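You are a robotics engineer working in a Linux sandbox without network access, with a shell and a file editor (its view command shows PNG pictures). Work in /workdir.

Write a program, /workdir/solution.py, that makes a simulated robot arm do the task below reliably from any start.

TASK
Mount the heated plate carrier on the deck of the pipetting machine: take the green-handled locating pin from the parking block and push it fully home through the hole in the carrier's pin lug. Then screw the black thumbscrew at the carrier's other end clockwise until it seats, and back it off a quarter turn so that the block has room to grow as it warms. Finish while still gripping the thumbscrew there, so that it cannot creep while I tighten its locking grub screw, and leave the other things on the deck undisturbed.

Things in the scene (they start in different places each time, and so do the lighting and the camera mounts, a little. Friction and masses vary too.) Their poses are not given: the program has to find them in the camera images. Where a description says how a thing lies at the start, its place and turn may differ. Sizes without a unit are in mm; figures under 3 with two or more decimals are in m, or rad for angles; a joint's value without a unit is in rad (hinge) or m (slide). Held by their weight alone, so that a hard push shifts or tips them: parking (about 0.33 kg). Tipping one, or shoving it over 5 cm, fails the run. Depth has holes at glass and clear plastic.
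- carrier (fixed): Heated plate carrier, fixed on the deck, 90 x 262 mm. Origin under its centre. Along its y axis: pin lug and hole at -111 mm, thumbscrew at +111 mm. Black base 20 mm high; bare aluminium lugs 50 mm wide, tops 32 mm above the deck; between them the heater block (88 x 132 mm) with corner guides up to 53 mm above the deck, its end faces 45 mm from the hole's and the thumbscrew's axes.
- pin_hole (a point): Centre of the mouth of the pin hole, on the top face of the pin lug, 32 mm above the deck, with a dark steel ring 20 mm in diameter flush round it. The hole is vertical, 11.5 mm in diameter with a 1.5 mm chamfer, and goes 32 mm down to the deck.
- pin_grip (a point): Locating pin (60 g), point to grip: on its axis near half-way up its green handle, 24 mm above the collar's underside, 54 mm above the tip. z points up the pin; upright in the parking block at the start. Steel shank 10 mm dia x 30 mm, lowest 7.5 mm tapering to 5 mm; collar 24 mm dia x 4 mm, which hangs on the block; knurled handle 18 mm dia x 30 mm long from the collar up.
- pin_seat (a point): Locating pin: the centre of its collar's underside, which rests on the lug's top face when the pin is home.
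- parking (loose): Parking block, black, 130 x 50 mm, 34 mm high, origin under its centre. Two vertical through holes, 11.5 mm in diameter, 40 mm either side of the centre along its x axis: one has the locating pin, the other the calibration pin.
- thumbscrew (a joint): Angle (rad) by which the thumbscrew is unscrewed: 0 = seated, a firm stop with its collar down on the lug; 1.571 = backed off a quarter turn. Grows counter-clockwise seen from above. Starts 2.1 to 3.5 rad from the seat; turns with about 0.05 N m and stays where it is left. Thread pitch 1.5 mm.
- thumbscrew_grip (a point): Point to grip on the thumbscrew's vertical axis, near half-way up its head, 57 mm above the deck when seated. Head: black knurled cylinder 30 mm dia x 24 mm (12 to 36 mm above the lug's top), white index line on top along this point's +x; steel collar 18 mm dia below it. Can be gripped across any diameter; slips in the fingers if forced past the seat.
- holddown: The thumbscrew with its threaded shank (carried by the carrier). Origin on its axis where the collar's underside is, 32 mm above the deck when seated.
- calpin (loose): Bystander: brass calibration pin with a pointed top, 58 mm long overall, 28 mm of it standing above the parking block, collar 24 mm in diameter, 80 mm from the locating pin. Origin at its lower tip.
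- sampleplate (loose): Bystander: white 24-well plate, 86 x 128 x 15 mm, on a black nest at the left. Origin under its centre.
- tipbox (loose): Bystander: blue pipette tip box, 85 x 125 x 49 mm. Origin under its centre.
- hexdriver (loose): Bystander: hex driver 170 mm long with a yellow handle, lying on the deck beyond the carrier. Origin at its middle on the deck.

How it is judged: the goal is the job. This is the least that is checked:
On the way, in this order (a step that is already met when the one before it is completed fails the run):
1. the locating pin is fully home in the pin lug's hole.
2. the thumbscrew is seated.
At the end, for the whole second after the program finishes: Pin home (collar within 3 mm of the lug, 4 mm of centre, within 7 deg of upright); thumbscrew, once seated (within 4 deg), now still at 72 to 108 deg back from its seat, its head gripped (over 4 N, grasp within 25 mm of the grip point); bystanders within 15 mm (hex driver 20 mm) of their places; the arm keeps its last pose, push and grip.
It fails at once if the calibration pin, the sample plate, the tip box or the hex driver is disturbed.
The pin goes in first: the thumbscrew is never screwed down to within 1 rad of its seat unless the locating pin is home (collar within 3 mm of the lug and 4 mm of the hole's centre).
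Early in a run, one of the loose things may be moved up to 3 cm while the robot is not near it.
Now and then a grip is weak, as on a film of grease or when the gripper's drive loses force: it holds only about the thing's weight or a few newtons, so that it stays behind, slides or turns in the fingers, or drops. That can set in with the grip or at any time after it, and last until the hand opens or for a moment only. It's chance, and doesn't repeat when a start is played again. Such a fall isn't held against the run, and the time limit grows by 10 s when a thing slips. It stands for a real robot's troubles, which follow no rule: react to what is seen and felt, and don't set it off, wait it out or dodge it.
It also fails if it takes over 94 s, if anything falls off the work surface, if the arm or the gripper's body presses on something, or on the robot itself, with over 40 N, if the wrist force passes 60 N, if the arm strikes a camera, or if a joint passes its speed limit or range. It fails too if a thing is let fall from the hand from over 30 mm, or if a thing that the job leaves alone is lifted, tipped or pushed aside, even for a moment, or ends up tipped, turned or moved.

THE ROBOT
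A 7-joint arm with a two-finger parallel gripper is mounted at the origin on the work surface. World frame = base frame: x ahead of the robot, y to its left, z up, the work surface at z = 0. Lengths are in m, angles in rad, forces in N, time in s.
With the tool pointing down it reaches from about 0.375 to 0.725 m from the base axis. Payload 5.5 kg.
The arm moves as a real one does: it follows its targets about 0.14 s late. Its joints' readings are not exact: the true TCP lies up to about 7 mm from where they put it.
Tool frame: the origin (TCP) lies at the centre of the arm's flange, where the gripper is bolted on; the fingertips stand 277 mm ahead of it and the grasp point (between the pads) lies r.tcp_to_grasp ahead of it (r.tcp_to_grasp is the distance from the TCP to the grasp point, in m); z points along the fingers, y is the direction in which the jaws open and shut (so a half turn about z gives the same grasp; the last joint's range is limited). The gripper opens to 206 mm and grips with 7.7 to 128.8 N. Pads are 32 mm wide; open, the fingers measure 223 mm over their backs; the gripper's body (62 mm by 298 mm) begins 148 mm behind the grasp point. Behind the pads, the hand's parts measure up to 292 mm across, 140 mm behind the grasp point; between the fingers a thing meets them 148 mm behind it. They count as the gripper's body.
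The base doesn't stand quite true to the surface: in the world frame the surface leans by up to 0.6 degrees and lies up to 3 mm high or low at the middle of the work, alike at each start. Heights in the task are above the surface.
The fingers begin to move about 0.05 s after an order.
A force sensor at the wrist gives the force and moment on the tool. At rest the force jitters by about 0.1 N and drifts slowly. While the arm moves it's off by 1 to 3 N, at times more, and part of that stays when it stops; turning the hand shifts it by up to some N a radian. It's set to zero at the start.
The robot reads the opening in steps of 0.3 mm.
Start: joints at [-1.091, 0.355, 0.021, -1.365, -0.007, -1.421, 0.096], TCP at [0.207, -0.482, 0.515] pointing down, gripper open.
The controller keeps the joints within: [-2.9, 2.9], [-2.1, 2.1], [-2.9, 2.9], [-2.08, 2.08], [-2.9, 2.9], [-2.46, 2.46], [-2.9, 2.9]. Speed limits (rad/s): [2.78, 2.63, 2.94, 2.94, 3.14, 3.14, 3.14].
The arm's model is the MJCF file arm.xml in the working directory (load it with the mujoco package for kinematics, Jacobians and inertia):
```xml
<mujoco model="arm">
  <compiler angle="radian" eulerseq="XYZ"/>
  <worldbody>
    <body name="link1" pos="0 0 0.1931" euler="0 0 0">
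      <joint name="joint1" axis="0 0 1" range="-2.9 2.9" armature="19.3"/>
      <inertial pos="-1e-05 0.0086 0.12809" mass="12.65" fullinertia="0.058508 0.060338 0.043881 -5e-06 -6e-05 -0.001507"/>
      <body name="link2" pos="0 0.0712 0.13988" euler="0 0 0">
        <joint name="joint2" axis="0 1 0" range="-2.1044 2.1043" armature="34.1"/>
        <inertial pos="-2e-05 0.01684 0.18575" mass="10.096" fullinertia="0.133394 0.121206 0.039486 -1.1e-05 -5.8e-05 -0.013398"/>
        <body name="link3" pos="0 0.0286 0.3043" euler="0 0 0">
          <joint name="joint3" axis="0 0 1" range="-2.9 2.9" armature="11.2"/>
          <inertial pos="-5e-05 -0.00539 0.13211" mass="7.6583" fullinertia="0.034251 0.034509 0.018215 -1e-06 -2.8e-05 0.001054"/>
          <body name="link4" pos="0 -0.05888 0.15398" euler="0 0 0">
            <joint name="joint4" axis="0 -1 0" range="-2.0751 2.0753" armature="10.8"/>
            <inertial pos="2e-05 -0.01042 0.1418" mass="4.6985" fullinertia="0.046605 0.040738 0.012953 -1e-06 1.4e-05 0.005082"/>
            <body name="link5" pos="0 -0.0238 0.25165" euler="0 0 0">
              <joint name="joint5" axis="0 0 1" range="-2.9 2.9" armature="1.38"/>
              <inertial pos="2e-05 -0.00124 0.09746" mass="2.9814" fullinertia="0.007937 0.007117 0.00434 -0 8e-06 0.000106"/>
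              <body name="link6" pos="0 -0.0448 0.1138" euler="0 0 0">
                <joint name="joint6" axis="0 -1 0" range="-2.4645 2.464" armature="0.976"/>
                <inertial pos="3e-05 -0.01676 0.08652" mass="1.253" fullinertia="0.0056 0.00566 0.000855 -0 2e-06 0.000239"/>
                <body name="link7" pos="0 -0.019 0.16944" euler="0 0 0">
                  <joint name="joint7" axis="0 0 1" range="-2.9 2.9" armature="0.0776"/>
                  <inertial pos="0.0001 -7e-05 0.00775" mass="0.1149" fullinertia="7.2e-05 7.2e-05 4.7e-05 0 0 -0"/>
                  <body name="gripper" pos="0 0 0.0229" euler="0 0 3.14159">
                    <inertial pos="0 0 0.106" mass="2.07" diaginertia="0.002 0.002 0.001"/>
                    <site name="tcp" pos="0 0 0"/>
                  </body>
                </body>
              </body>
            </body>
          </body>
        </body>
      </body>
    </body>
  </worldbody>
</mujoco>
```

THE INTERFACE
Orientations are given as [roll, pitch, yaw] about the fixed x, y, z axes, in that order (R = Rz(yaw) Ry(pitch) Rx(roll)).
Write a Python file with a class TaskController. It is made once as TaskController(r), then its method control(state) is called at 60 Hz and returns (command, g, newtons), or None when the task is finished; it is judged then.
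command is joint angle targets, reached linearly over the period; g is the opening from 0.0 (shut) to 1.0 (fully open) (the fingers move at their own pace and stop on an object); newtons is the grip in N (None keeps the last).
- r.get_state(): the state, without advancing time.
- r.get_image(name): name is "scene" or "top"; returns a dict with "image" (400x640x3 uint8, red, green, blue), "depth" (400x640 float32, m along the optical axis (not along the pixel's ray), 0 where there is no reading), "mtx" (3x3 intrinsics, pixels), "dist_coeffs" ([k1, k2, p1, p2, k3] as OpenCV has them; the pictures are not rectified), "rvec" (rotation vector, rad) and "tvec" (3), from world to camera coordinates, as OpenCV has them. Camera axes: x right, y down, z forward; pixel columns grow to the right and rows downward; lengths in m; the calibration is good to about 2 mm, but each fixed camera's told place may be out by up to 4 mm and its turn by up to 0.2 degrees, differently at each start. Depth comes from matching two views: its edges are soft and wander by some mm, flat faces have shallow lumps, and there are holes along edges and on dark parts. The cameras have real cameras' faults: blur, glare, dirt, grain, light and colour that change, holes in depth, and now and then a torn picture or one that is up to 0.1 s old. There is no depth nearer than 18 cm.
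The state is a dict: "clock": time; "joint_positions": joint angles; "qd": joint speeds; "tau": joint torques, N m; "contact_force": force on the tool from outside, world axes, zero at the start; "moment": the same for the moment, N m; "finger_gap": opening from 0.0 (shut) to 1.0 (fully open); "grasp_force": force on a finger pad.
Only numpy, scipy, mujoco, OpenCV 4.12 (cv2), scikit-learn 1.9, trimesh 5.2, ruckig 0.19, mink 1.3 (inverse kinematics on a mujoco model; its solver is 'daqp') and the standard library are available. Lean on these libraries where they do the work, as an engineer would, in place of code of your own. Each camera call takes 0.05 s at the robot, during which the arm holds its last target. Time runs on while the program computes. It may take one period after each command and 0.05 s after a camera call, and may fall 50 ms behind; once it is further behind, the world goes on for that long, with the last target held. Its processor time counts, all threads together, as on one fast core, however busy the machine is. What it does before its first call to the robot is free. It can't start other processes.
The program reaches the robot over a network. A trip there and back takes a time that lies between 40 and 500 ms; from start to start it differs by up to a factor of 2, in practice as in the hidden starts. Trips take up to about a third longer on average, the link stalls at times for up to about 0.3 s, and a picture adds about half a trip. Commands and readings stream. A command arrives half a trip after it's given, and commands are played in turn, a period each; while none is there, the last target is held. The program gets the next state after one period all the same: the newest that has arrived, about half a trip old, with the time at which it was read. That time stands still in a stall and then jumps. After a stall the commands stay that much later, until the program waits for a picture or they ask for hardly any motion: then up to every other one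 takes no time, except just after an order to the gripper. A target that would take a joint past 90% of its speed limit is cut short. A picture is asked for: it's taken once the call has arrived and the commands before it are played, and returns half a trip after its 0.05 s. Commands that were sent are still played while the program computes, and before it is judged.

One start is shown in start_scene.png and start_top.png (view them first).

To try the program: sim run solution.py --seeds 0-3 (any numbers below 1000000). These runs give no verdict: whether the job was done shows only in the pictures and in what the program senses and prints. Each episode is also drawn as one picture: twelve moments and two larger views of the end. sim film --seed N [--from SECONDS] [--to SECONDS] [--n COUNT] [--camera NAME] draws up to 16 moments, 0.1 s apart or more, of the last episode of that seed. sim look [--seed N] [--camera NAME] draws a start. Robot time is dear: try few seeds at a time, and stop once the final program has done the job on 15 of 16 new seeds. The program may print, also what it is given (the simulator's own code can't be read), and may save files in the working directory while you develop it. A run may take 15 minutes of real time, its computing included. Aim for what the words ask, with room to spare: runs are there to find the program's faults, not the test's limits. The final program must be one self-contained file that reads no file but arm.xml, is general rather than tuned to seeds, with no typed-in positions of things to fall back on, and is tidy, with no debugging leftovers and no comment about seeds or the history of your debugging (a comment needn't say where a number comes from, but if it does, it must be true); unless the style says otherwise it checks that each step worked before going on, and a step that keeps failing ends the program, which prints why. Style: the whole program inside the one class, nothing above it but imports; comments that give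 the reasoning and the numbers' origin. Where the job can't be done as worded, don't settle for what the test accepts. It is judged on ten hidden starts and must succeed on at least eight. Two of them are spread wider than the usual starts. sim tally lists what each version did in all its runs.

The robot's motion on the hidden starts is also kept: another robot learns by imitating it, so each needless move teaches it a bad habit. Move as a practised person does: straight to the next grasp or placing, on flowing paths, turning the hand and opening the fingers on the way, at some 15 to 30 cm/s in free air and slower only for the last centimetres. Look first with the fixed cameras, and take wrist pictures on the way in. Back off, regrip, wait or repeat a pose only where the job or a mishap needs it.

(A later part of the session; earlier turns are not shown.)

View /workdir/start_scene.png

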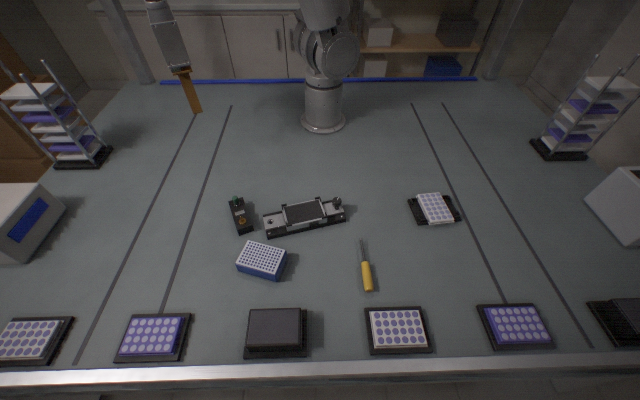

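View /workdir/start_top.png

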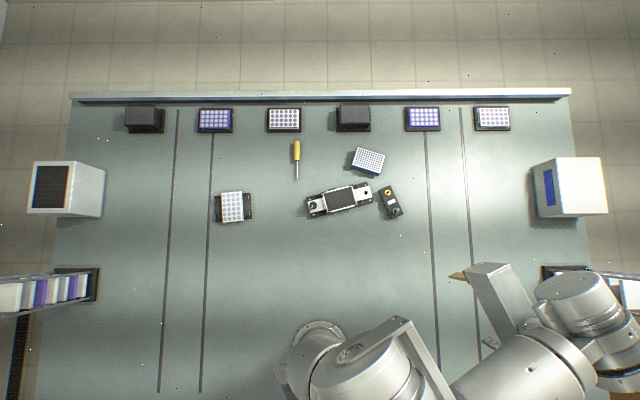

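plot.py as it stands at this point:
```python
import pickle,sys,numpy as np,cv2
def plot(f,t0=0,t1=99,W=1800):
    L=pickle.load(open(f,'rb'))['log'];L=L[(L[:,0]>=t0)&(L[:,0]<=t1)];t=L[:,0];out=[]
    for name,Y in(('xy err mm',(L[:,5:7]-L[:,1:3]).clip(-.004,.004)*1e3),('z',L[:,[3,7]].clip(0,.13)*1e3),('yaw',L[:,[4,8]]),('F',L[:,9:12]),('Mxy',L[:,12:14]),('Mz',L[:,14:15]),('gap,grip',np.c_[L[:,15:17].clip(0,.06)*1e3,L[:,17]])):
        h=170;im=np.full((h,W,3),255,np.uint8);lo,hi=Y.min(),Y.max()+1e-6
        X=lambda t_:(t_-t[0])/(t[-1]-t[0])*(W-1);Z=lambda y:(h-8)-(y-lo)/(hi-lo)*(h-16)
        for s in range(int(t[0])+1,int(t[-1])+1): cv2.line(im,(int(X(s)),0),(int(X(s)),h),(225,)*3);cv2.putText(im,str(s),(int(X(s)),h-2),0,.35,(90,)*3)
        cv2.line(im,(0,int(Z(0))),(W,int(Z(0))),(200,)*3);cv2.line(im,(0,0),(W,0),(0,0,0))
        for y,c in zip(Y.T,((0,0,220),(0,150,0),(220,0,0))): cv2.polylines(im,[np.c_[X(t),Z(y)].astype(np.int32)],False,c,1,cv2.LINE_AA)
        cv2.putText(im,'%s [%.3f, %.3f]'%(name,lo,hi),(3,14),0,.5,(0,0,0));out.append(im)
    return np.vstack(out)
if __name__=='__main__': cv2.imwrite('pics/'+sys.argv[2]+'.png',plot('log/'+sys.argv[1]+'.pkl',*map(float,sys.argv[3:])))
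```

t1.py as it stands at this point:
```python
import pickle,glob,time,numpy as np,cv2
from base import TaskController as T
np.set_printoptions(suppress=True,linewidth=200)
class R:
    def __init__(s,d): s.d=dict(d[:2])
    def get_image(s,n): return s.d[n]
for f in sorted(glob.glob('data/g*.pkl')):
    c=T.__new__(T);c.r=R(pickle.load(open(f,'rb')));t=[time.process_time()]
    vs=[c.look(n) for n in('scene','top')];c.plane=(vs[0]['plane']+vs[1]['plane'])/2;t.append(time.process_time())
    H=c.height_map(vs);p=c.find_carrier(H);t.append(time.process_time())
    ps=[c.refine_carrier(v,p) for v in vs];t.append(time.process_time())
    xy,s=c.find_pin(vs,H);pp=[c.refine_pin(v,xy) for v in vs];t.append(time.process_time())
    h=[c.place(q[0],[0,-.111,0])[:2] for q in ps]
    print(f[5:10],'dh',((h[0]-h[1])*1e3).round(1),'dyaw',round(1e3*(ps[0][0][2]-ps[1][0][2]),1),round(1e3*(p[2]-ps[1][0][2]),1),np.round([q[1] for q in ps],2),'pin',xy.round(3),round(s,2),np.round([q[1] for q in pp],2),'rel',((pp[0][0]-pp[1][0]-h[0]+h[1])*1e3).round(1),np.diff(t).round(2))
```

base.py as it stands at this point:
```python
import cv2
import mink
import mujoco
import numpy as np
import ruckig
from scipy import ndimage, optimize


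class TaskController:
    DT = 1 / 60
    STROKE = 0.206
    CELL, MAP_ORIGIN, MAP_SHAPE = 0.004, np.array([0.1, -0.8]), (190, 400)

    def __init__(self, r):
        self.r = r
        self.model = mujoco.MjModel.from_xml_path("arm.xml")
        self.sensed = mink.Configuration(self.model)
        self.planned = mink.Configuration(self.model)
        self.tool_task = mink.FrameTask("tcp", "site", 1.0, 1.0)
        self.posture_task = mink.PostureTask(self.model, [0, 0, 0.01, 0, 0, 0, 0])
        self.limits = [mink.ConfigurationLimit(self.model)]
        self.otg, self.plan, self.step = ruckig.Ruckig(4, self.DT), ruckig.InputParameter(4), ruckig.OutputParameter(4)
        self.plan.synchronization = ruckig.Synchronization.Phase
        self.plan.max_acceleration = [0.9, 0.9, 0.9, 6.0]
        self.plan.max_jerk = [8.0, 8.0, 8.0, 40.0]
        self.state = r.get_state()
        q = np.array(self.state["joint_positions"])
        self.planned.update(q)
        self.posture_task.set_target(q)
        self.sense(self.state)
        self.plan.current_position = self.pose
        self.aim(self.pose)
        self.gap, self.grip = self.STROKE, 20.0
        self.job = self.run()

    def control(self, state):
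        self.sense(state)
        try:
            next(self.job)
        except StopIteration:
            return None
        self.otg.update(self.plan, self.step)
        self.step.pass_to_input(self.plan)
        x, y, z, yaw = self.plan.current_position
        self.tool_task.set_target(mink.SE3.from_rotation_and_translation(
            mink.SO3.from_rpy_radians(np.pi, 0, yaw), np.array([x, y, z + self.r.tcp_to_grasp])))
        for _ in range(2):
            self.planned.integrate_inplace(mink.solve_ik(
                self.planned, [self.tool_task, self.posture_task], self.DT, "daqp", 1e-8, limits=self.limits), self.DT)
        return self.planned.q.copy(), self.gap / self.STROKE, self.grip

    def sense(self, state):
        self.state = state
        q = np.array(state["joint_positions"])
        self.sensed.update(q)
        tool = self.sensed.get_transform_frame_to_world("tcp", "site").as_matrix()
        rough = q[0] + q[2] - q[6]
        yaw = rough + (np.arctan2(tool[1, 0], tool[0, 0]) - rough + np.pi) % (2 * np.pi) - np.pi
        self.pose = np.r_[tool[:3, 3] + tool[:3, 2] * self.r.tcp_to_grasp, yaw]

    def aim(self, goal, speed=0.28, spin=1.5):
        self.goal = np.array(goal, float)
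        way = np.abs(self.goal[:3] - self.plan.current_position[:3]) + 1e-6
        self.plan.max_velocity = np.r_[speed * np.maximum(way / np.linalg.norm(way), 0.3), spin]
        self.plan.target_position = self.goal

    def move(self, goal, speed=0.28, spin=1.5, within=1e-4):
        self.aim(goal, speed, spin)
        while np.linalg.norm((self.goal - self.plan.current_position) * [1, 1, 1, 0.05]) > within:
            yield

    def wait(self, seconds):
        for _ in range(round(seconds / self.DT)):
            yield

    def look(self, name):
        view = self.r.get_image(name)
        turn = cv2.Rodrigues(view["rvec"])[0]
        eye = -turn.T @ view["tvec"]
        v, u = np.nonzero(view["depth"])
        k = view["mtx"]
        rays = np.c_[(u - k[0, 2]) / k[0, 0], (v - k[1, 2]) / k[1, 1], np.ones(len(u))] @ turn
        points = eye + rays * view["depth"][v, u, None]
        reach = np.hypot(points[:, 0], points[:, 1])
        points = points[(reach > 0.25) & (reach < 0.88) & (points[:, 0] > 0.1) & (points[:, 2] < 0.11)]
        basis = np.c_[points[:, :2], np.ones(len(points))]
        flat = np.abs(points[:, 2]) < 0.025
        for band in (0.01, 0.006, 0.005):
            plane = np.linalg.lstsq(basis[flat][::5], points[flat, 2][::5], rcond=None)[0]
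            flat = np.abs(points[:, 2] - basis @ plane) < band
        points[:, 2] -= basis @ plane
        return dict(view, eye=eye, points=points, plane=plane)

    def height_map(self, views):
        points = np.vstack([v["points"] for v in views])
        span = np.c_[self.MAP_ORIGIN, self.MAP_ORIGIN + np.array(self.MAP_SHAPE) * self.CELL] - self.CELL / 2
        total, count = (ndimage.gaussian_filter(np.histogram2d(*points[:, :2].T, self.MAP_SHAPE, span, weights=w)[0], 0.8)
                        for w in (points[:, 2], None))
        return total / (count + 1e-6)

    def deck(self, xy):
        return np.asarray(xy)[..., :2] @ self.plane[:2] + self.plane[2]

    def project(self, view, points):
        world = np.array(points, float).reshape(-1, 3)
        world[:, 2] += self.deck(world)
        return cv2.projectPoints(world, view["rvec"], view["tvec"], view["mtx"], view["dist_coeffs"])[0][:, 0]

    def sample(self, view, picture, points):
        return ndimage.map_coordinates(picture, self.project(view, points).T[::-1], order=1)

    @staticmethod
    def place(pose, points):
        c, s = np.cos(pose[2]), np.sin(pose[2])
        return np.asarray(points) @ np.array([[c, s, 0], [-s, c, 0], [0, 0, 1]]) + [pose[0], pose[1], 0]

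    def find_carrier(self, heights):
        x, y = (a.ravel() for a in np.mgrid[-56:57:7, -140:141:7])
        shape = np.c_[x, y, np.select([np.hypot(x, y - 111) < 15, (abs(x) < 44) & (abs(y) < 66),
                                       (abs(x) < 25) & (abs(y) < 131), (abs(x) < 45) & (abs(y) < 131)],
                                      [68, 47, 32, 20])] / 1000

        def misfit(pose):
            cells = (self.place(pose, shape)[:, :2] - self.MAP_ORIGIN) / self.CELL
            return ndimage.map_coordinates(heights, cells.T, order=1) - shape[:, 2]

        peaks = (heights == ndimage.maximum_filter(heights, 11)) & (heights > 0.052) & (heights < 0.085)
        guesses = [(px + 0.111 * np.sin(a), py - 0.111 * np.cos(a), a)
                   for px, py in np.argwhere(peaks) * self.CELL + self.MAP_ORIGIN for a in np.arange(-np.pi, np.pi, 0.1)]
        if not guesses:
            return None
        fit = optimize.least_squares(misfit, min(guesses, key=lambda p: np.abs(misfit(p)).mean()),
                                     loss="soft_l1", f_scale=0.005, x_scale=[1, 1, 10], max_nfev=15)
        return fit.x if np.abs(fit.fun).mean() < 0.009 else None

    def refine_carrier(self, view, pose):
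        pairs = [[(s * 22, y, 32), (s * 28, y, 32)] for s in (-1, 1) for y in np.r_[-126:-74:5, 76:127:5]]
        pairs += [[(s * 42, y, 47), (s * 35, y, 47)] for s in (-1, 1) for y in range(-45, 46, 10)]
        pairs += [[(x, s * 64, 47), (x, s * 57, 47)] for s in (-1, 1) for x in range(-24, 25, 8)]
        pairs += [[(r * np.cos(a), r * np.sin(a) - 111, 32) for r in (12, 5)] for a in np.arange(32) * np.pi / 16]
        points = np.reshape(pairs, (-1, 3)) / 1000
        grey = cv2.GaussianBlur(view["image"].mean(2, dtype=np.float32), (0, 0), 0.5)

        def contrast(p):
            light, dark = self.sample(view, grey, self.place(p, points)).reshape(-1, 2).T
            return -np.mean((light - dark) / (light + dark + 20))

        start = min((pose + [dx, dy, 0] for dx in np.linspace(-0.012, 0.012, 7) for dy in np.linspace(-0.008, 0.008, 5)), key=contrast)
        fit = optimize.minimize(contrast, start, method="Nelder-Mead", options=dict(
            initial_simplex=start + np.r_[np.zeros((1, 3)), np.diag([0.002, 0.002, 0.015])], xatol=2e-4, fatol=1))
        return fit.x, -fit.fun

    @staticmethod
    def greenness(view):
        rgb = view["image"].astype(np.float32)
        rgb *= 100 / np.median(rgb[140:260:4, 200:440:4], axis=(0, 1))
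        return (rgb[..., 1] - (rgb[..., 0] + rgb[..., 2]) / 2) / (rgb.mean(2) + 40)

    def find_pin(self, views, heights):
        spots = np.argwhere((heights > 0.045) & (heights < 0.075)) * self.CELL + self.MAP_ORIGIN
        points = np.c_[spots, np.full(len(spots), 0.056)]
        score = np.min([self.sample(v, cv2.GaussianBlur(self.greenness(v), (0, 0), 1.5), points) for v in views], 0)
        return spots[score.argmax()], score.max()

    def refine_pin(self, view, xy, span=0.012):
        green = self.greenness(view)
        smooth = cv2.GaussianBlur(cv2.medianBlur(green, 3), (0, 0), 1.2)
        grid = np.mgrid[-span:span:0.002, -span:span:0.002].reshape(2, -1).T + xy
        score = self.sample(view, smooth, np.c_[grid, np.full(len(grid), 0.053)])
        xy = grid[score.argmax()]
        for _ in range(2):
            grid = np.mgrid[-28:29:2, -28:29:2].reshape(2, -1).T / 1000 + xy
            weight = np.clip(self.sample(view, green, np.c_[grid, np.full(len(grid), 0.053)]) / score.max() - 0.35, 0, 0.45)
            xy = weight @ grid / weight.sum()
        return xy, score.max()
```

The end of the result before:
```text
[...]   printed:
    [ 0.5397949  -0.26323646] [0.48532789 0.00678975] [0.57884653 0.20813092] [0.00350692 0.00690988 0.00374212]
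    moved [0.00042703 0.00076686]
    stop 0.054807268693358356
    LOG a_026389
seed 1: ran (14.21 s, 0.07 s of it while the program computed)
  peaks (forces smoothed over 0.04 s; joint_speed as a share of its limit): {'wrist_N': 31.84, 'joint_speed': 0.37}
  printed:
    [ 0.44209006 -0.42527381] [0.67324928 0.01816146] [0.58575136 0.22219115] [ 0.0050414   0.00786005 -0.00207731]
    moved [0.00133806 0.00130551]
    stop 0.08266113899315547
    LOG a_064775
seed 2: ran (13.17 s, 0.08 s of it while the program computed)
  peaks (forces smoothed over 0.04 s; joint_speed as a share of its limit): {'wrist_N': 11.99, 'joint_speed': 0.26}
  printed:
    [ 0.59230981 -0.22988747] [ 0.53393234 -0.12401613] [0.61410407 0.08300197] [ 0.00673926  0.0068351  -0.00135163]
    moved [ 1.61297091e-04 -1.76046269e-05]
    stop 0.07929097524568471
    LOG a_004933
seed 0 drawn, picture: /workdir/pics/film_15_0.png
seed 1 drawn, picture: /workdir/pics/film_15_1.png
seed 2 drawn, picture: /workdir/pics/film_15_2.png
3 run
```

```bash
cd /workdir; python plot.py a_026389 p0; python plot.py a_064775 p1;python plot.py a_004933 p2; cat > v3.py <<'E'
import pickle,sys,numpy as np,cv2
rows=[]
for n in sys.argv[1:]:
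    D=pickle.load(open('log/'+n+'.pkl','rb'));row=[]
    for c,im,st,g in D['ims'][2:]:
        u,v=cv2.projectPoints(g[None,:3],im['rvec'],im['tvec'],im['mtx'],im['dist_coeffs'])[0].ravel()
        u0,v0=int(u)-22,int(v)-50
        b=cv2.resize(im['image'][v0:v0+80,u0:u0+44,::-1],None,fx=6,fy=6,interpolation=0);cv2.circle(b,(int((u-u0+.5)*6),int((v-v0+.5)*6)),2,(0,0,255),-1);row.append(b)
    rows.append(np.hstack((row+[row[0]*0]*7)[:7]))
cv2.imwrite('pics/v.png',np.vstack(rows))
E
python v3.py a_026389 a_064775 a_004933
```

View /workdir/pics/v.png

View /workdir/pics/p0.png

View /workdir/pics/p1.png

View /workdir/pics/p2.png

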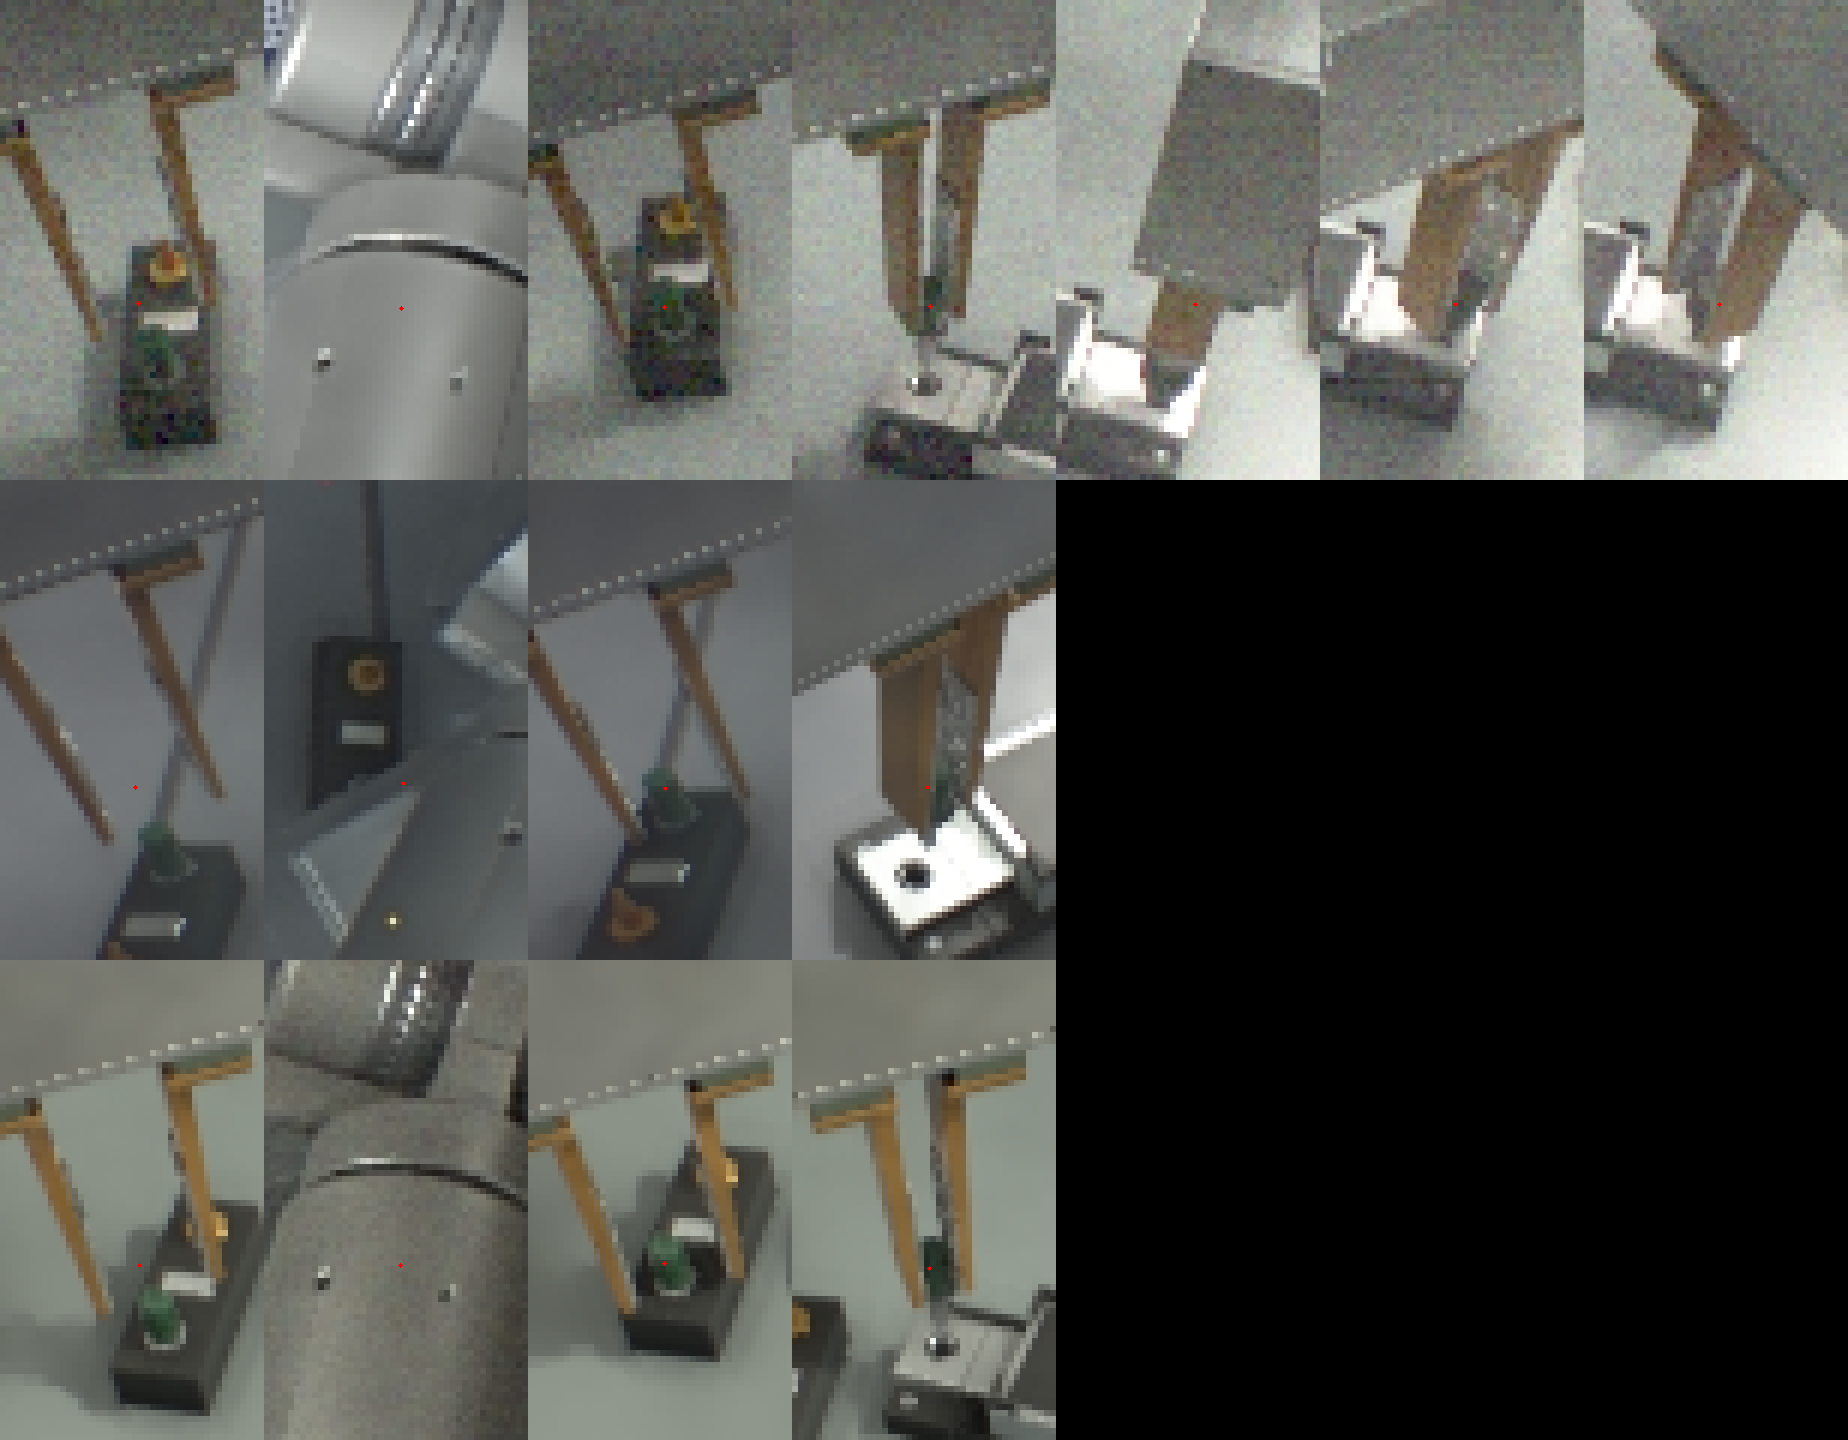

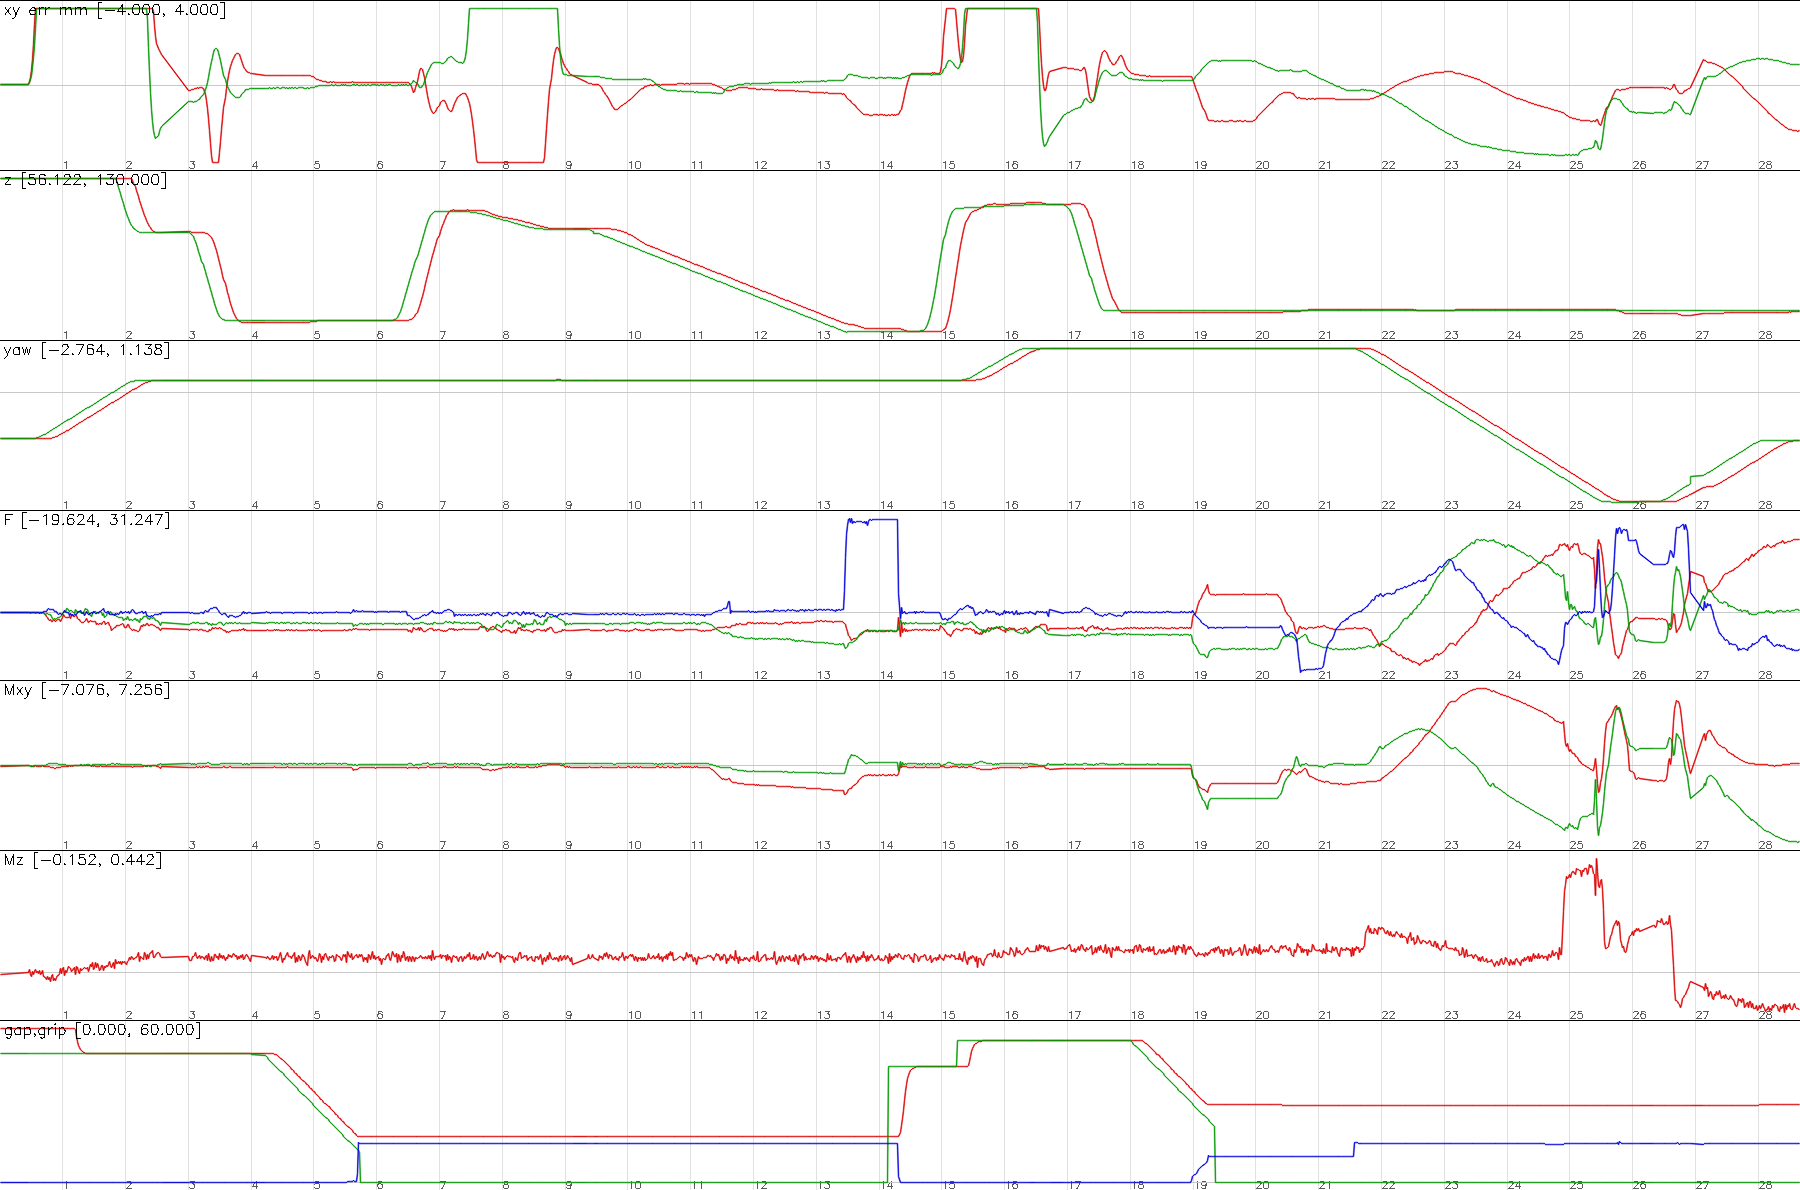

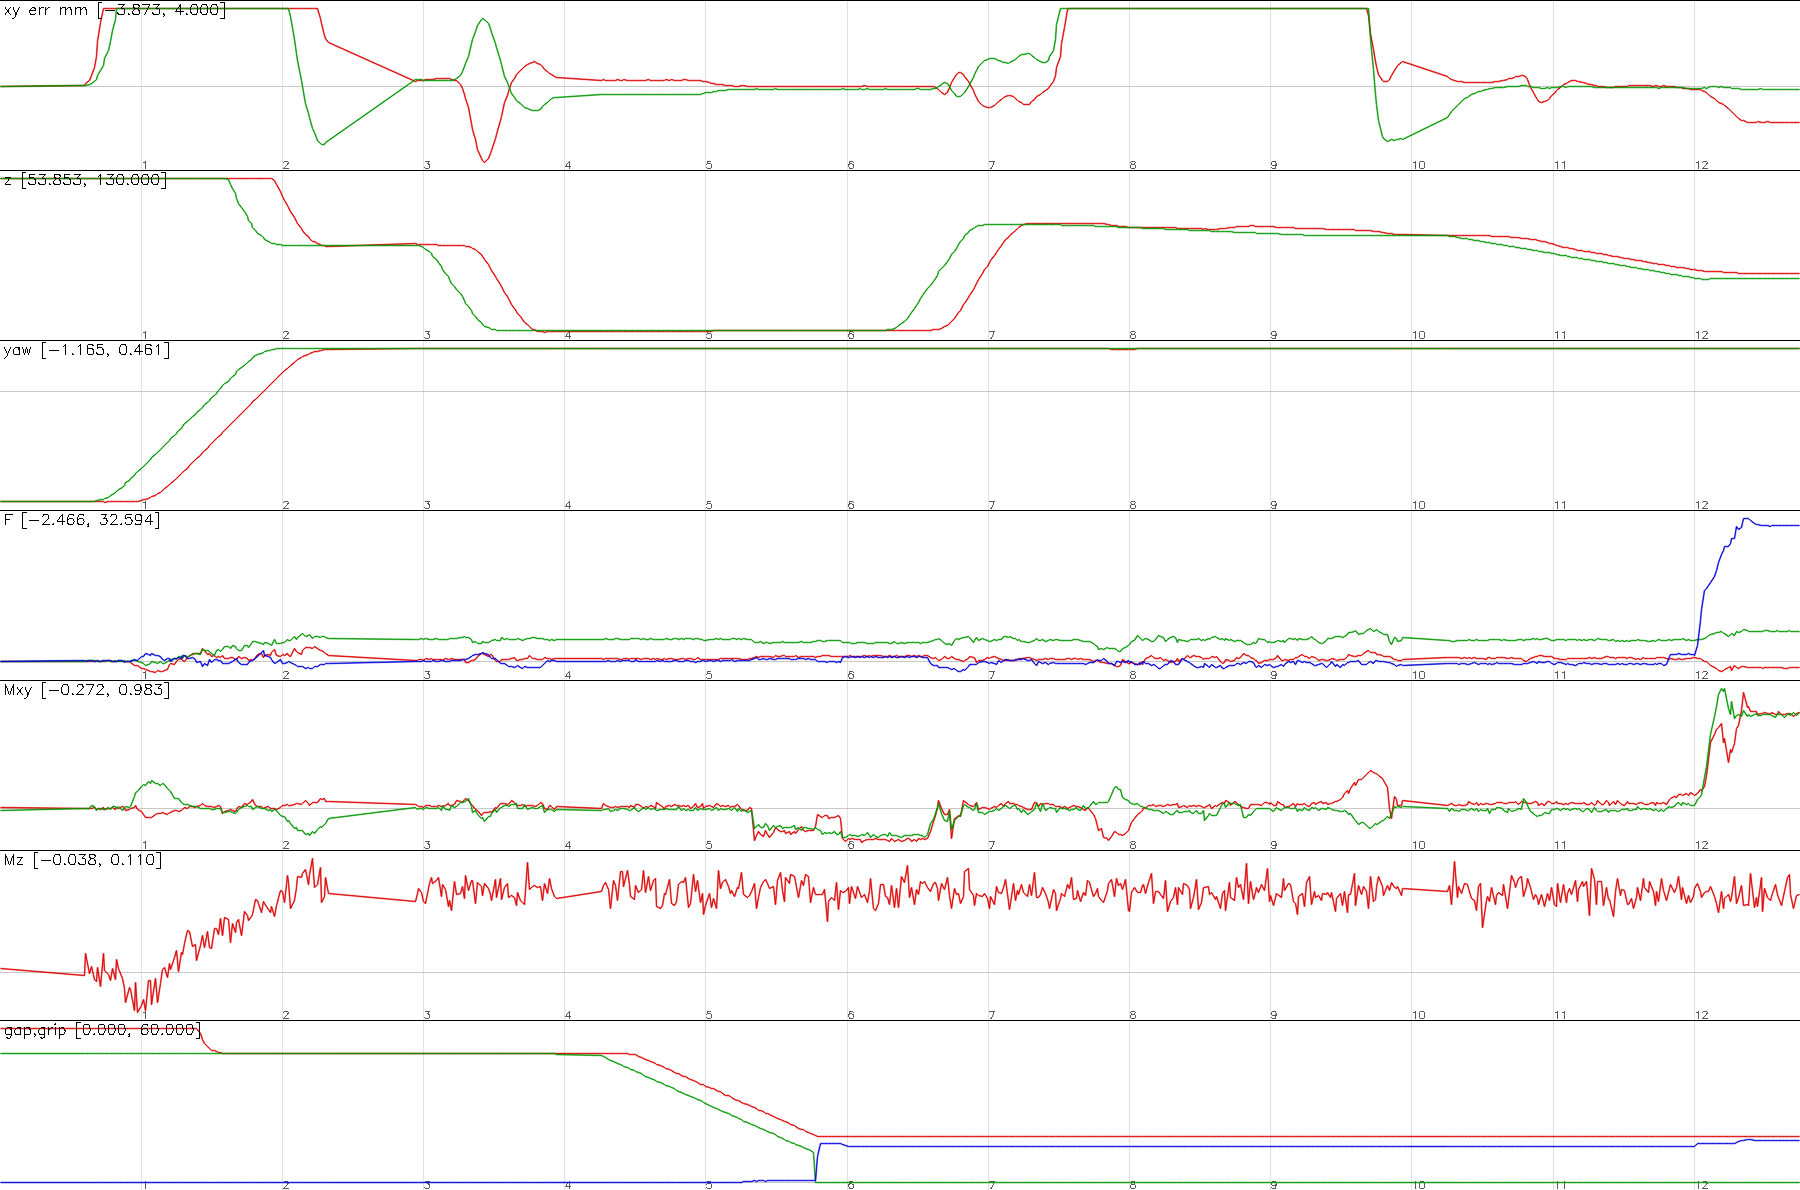

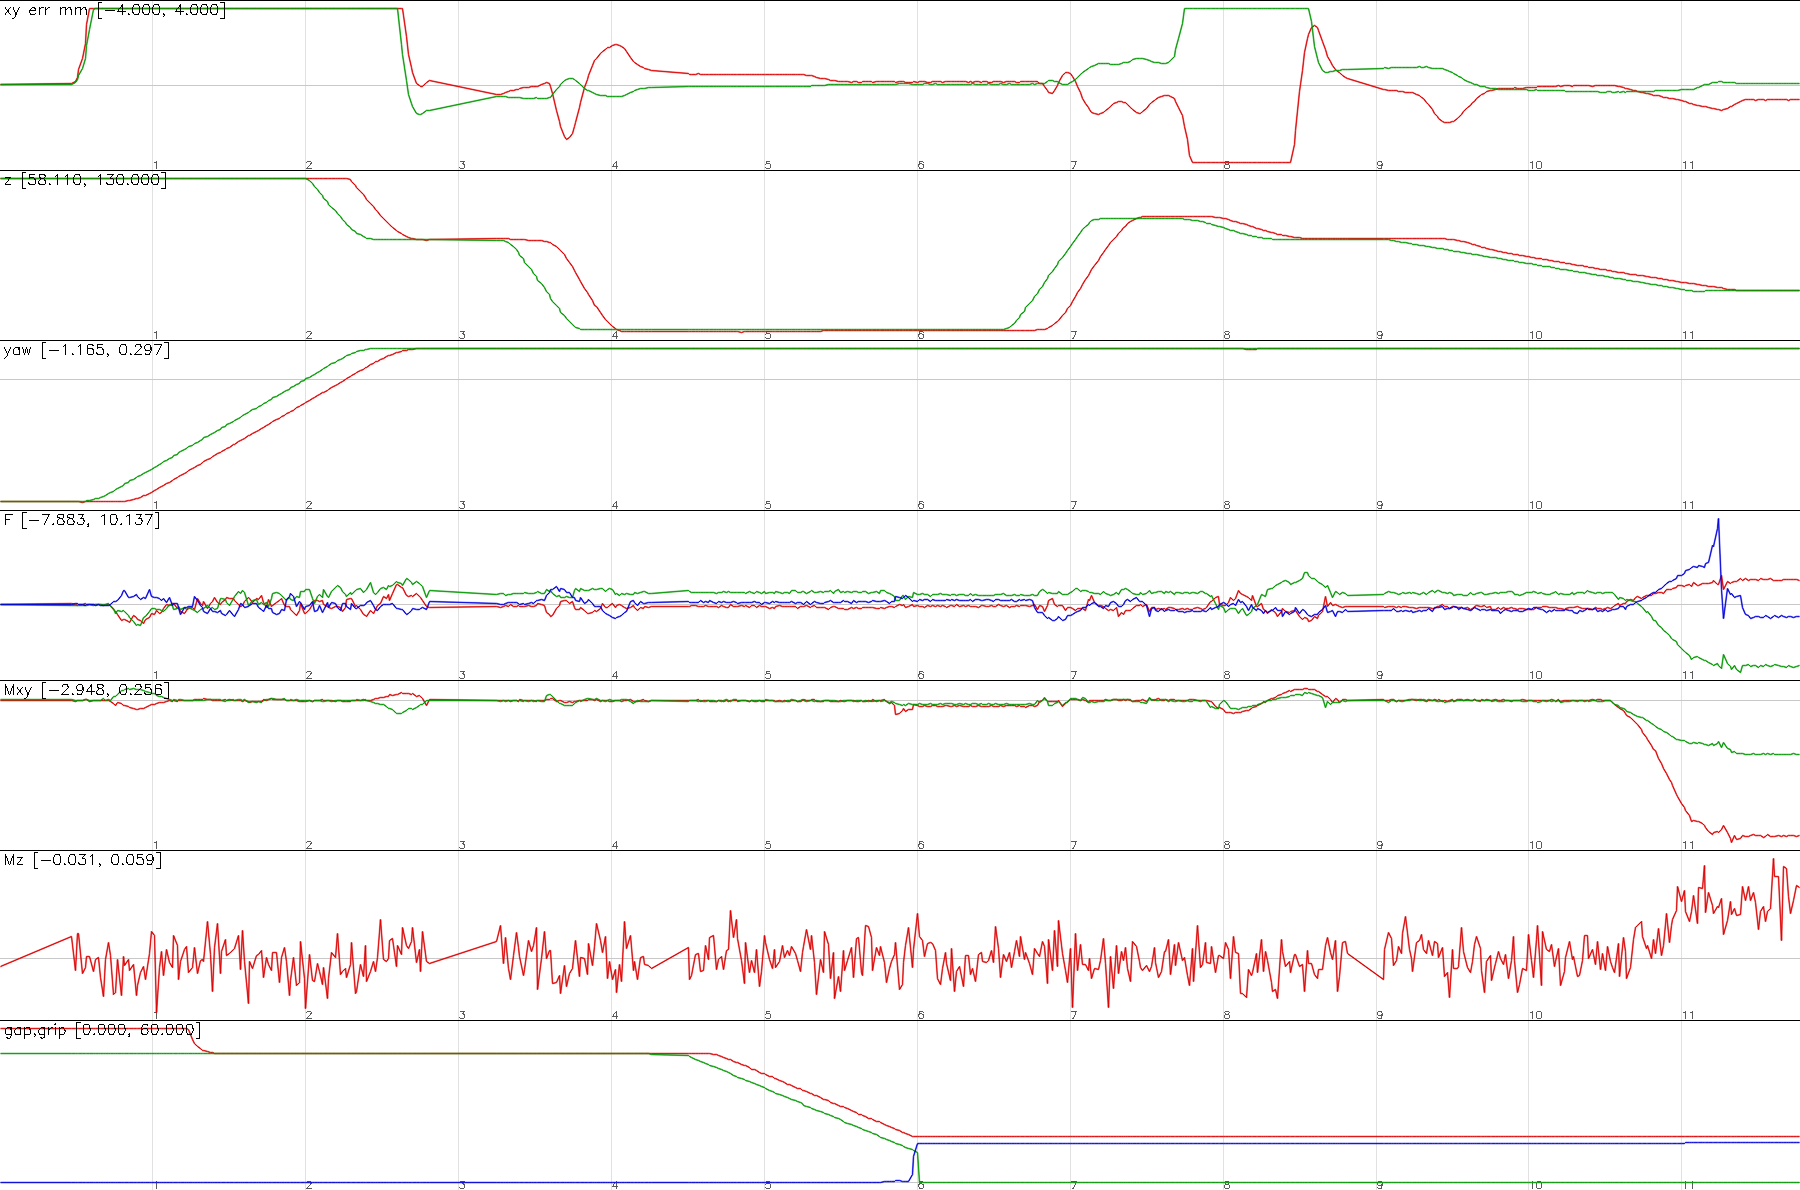

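```bash
cd /workdir; cat > fit.txt <<'E'

    @staticmethod
    def slab(x, y, width, length, *levels):
        return np.array([(x + i * width / 2, y + j * length / 2, z) for i in (-1, 1) for j in (-1, 1) for z in levels]) / 1000

    @staticmethod
    def disc(x, y, radius, *levels):
        return np.array([(x + radius * np.cos(a), y + radius * np.sin(a), z) for a in np.arange(12) * np.pi / 6 for z in levels]) / 1000

    def fit_picture(self, view, parts, pose, hidden=(), margin=2):
        corners, cuts = np.vstack(parts), np.cumsum([len(p) for p in parts])[:-1]
        mask = np.zeros(view["depth"].shape, np.uint8)
        for outline, value in [(self.place(pose, corners), 1)] + [(h, 0) for h in hidden]:
            hull = cv2.convexHull(np.rint(self.project(view, outline)).astype(np.int32))
            cv2.fillConvexPoly(mask, hull, value)
            cv2.polylines(mask, [hull], True, value, 2 * margin * value + 1)
        pixels = cv2.findNonZero(mask)[:, 0]
        seen = view["image"][pixels[:, 1], pixels[:, 0]].astype(float)
        spread = (pixels - pixels.mean(0)) / 20

        def misfit(p, blur):
            cover = np.ones((len(pixels), len(parts) + 3))
            cover[:, 1:3] = spread
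            for k, outline in enumerate(np.split(self.project(view, self.place(p, corners)), cuts), 3):
                hull = outline[cv2.convexHull(outline.astype(np.float32), returnPoints=False)[:, 0]]
                normals = (np.roll(hull, -1, 0) - hull)[:, ::-1] * [1, -1]
                normals /= np.linalg.norm(normals, axis=1, keepdims=True) + 1e-9
                outside = (normals @ pixels.T - (normals * hull).sum(1)[:, None]).max(0)
                cover[:, k] = special.expit(-outside / blur)
                cover[:, :k] *= 1 - cover[:, k, None]
            colours = np.linalg.solve(cover.T @ cover + 1e-6 * np.eye(cover.shape[1]), cover.T @ seen)
            return (cover @ colours - seen).ravel()

        for blur in (0.7, 0.35):
            start = np.array(pose)
            fit = optimize.least_squares(lambda d: misfit(start + d * [1e-3, 1e-3, 1e-2], blur), np.zeros(3), max_nfev=8, ftol=1e-3, x_scale=4.)
            pose = start + fit.x * [1e-3, 1e-3, 1e-2]
        return pose, 1 - fit.fun.var() / seen.var(0).mean()

    def parking_parts(self):
        s,d=self.slab,self.disc
        return [s(40,0,130,50,0,34),s(40,0,130,50,34),s(40,0,*self.LAB,34),d(80,0,12,34,38),d(80,0,5,38,56),d(0,0,12,34,38),d(0,0,9,38,68),d(0,0,9,68)]
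    LAB=(12,30)
    def parking_yaw(self,heights,xy):
        x,y=(a.ravel() for a in np.mgrid[15:101:6,-36:37:6]);shape=np.c_[x,y,np.where(abs(y)<25,34,0)]/1e3
        def misfit(a):
            cells = (self.place([*xy,a], shape)[:, :2] - self.MAP_ORIGIN) / self.CELL
            return abs(ndimage.map_coordinates(heights, cells.T, order=1) - shape[:, 2]).mean()
        return min(np.arange(-np.pi,np.pi,.05),key=misfit)
    def carrier_parts(self):
        s,d=self.slab,self.disc
        return [s(0,0,90,262,0,20),s(0,0,90,262,20),s(0,-98.5,50,65,20,32),s(0,98.5,50,65,20,32),s(0,-98.5,50,65,32),s(0,98.5,50,65,32),d(0,-111,10,32),d(0,-111,6,32),
          s(0,0,88,132,20,self.HT),s(0,0,88,132,self.HT),s(0,0,76,120,self.HT),d(0,111,9,32,45),d(0,111,15,45,69),d(0,111,15,69)]
    HT=46
    def lug_parts(self):
        s,d=self.slab,self.disc
        return [s(0,-105,50,52,32)*1,d(0,-111,10,32),d(0,-111,6,32)]
E
(sed 's/import ndimage, optimize/import ndimage, optimize, special/' base.py; cat fit.txt) > b2.py
cat > t3.py <<'E'
import os;os.environ['OPENBLAS_NUM_THREADS']='1'
import pickle,glob,time,numpy as np,cv2
from b2 import TaskController as T
np.set_printoptions(suppress=True,linewidth=220,sign=' ')
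class R:
    def __init__(s,d): s.d=dict(d[:2])
    def get_image(s,n): return s.d[n]
out=[];A=[];B=[]
for f in sorted(glob.glob('data/g*.pkl')):
    c=T.__new__(T);c.r=R(pickle.load(open(f,'rb')))
    vs=[c.look(n) for n in('scene','top')];c.plane=(vs[0]['plane']+vs[1]['plane'])/2
    H=c.height_map(vs);p=c.find_carrier(H)
    p1=[c.refine_carrier(v,p)[0] for v in vs];t=[time.process_time()]
    p2=[c.fit_picture(v,c.carrier_parts(),p) for v in vs];t.append(time.process_time())
    xy,s=c.find_pin(vs,H);a=c.parking_yaw(H,xy);t.append(time.process_time())
    pp=[c.fit_picture(v,c.parking_parts(),[*c.refine_pin(v,xy)[0],a]) for v in vs];t.append(time.process_time())
    hh=lambda q:c.place(q,[0,-.111,0])[:2]
    h1=[hh(q) for q in p1];h2=[hh(q[0]) for q in p2]
    d=pp[0][0]-pp[1][0]
    A.append(np.r_[d[:2]-h1[0]+h1[1],d[:2]-h2[0]+h2[1],h2[0]-h1[0],h2[1]-h1[1],p1[0][2]-p1[1][2],p2[0][0][2]-p2[1][0][2],d[2]]*1e3)
    print(f[5:10],A[-1].round(1),np.round([q[1] for q in p2+pp],2),np.diff(t).round(2))
    row=[]
    for v,q in zip(vs,pp):
        X,Y=np.mgrid[-50:130:.7,-50:50:.7];uv=c.project(v,c.place(q[0],np.c_[X.ravel(),Y.ravel(),0*X.ravel()+34]/1e3)).reshape(*X.shape,2).astype(np.float32)
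        row.append(cv2.remap(v['image'][...,::-1],uv[...,0],uv[...,1],cv2.INTER_CUBIC))
    out.append(row)
print(np.mean(A,0).round(1),'\n',np.std(A,0).round(1))
cv2.imwrite('pics/v.png',np.vstack([np.hstack([o[k] for o in out]+[np.mean([o[k] for o in out],0).astype(np.uint8)]) for k in(0,1)]))
E
python t3.py
```

View /workdir/pics/v.png

```text
g0.pk [  0.2  -0.2   0.1   0.1  -0.4  -1.1  -0.5  -0.8  -6.    0.6 -13.7] [ 0.73  0.76  0.82  0.86] [ 0.61  0.04  0.19]
g1.pk [ -0.3  -0.6  -0.2   0.3  -0.5  -1.8  -0.5  -0.9  -3.7   2.  -19.3] [ 0.79  0.7   0.81  0.78] [ 0.41  0.08  0.26]
g1271 [-1.  -0.2 -0.  -0.7 -0.7  0.1  0.2 -0.4 -2.4 -6.8 10.7] [ 0.85  0.78  0.82  0.73] [ 0.4   0.07  0.27]
g2.pk [-1.4 -2.4 -0.7 -1.1 -0.8 -2.3 -0.1 -0.9 -4.4 -1.8 -7.3] [ 0.76  0.68  0.79  0.88] [ 0.45  0.08  0.3 ]
g2298 [-0.2 -2.  -0.3 -1.6 -0.  -1.4 -0.1 -1.   2.6  6.6  4.8] [ 0.77  0.74  0.8   0.86] [ 0.43  0.08  0.27]
g2984 [-1.7 -0.4 -1.7 -0.  -0.3 -1.  -0.4 -0.7 -7.  -6.8  1.1] [ 0.76  0.8   0.92  0.89] [ 0.45  0.06  0.25]
g3.pk [ 0.   1.7  0.8  1.5  0.  -0.5  0.8 -0.8  2.3 -3.7 -8. ] [ 0.78  0.74  0.9   0.9 ] [ 0.38  0.06  0.25]
g3942 [ 1.3  1.1  1.6  0.3  0.2 -0.7  0.5 -1.4  5.3  5.   0.8] [ 0.72  0.71  0.81  0.82] [ 0.4   0.06  0.23]
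g4152 [ 0.4 -1.   0.6 -0.3 -0.2 -1.8 -0.  -1.2 -1.3  3.  10.6] [ 0.78  0.77  0.87  0.9 ] [ 0.35  0.06  0.25]
g4745 [ 0.1 -1.4  0.2 -2.4 -0.1  0.4  0.  -0.6 12.4  4.3  5. ] [ 0.76  0.84  0.89  0.85] [ 0.33  0.06  0.21]
g5329 [ 0.2  1.1  0.   0.1  0.2  0.4  0.  -0.6 -5.6 -1.8  1.9] [ 0.79  0.76  0.89  0.82] [ 0.34  0.07  0.25]
g7802 [-0.1  2.2  0.5  1.1 -0.8  0.7 -0.1 -0.4  0.1 -3.5 -2.3] [ 0.82  0.82  0.82  0.85] [ 0.53  0.07  0.26]
[-0.2 -0.2  0.1 -0.2 -0.3 -0.8 -0.  -0.8 -0.6 -0.3 -1.3] 
 [ 0.8  1.4  0.8  1.   0.3  1.   0.4  0.3  5.4  4.3  8.9]
```

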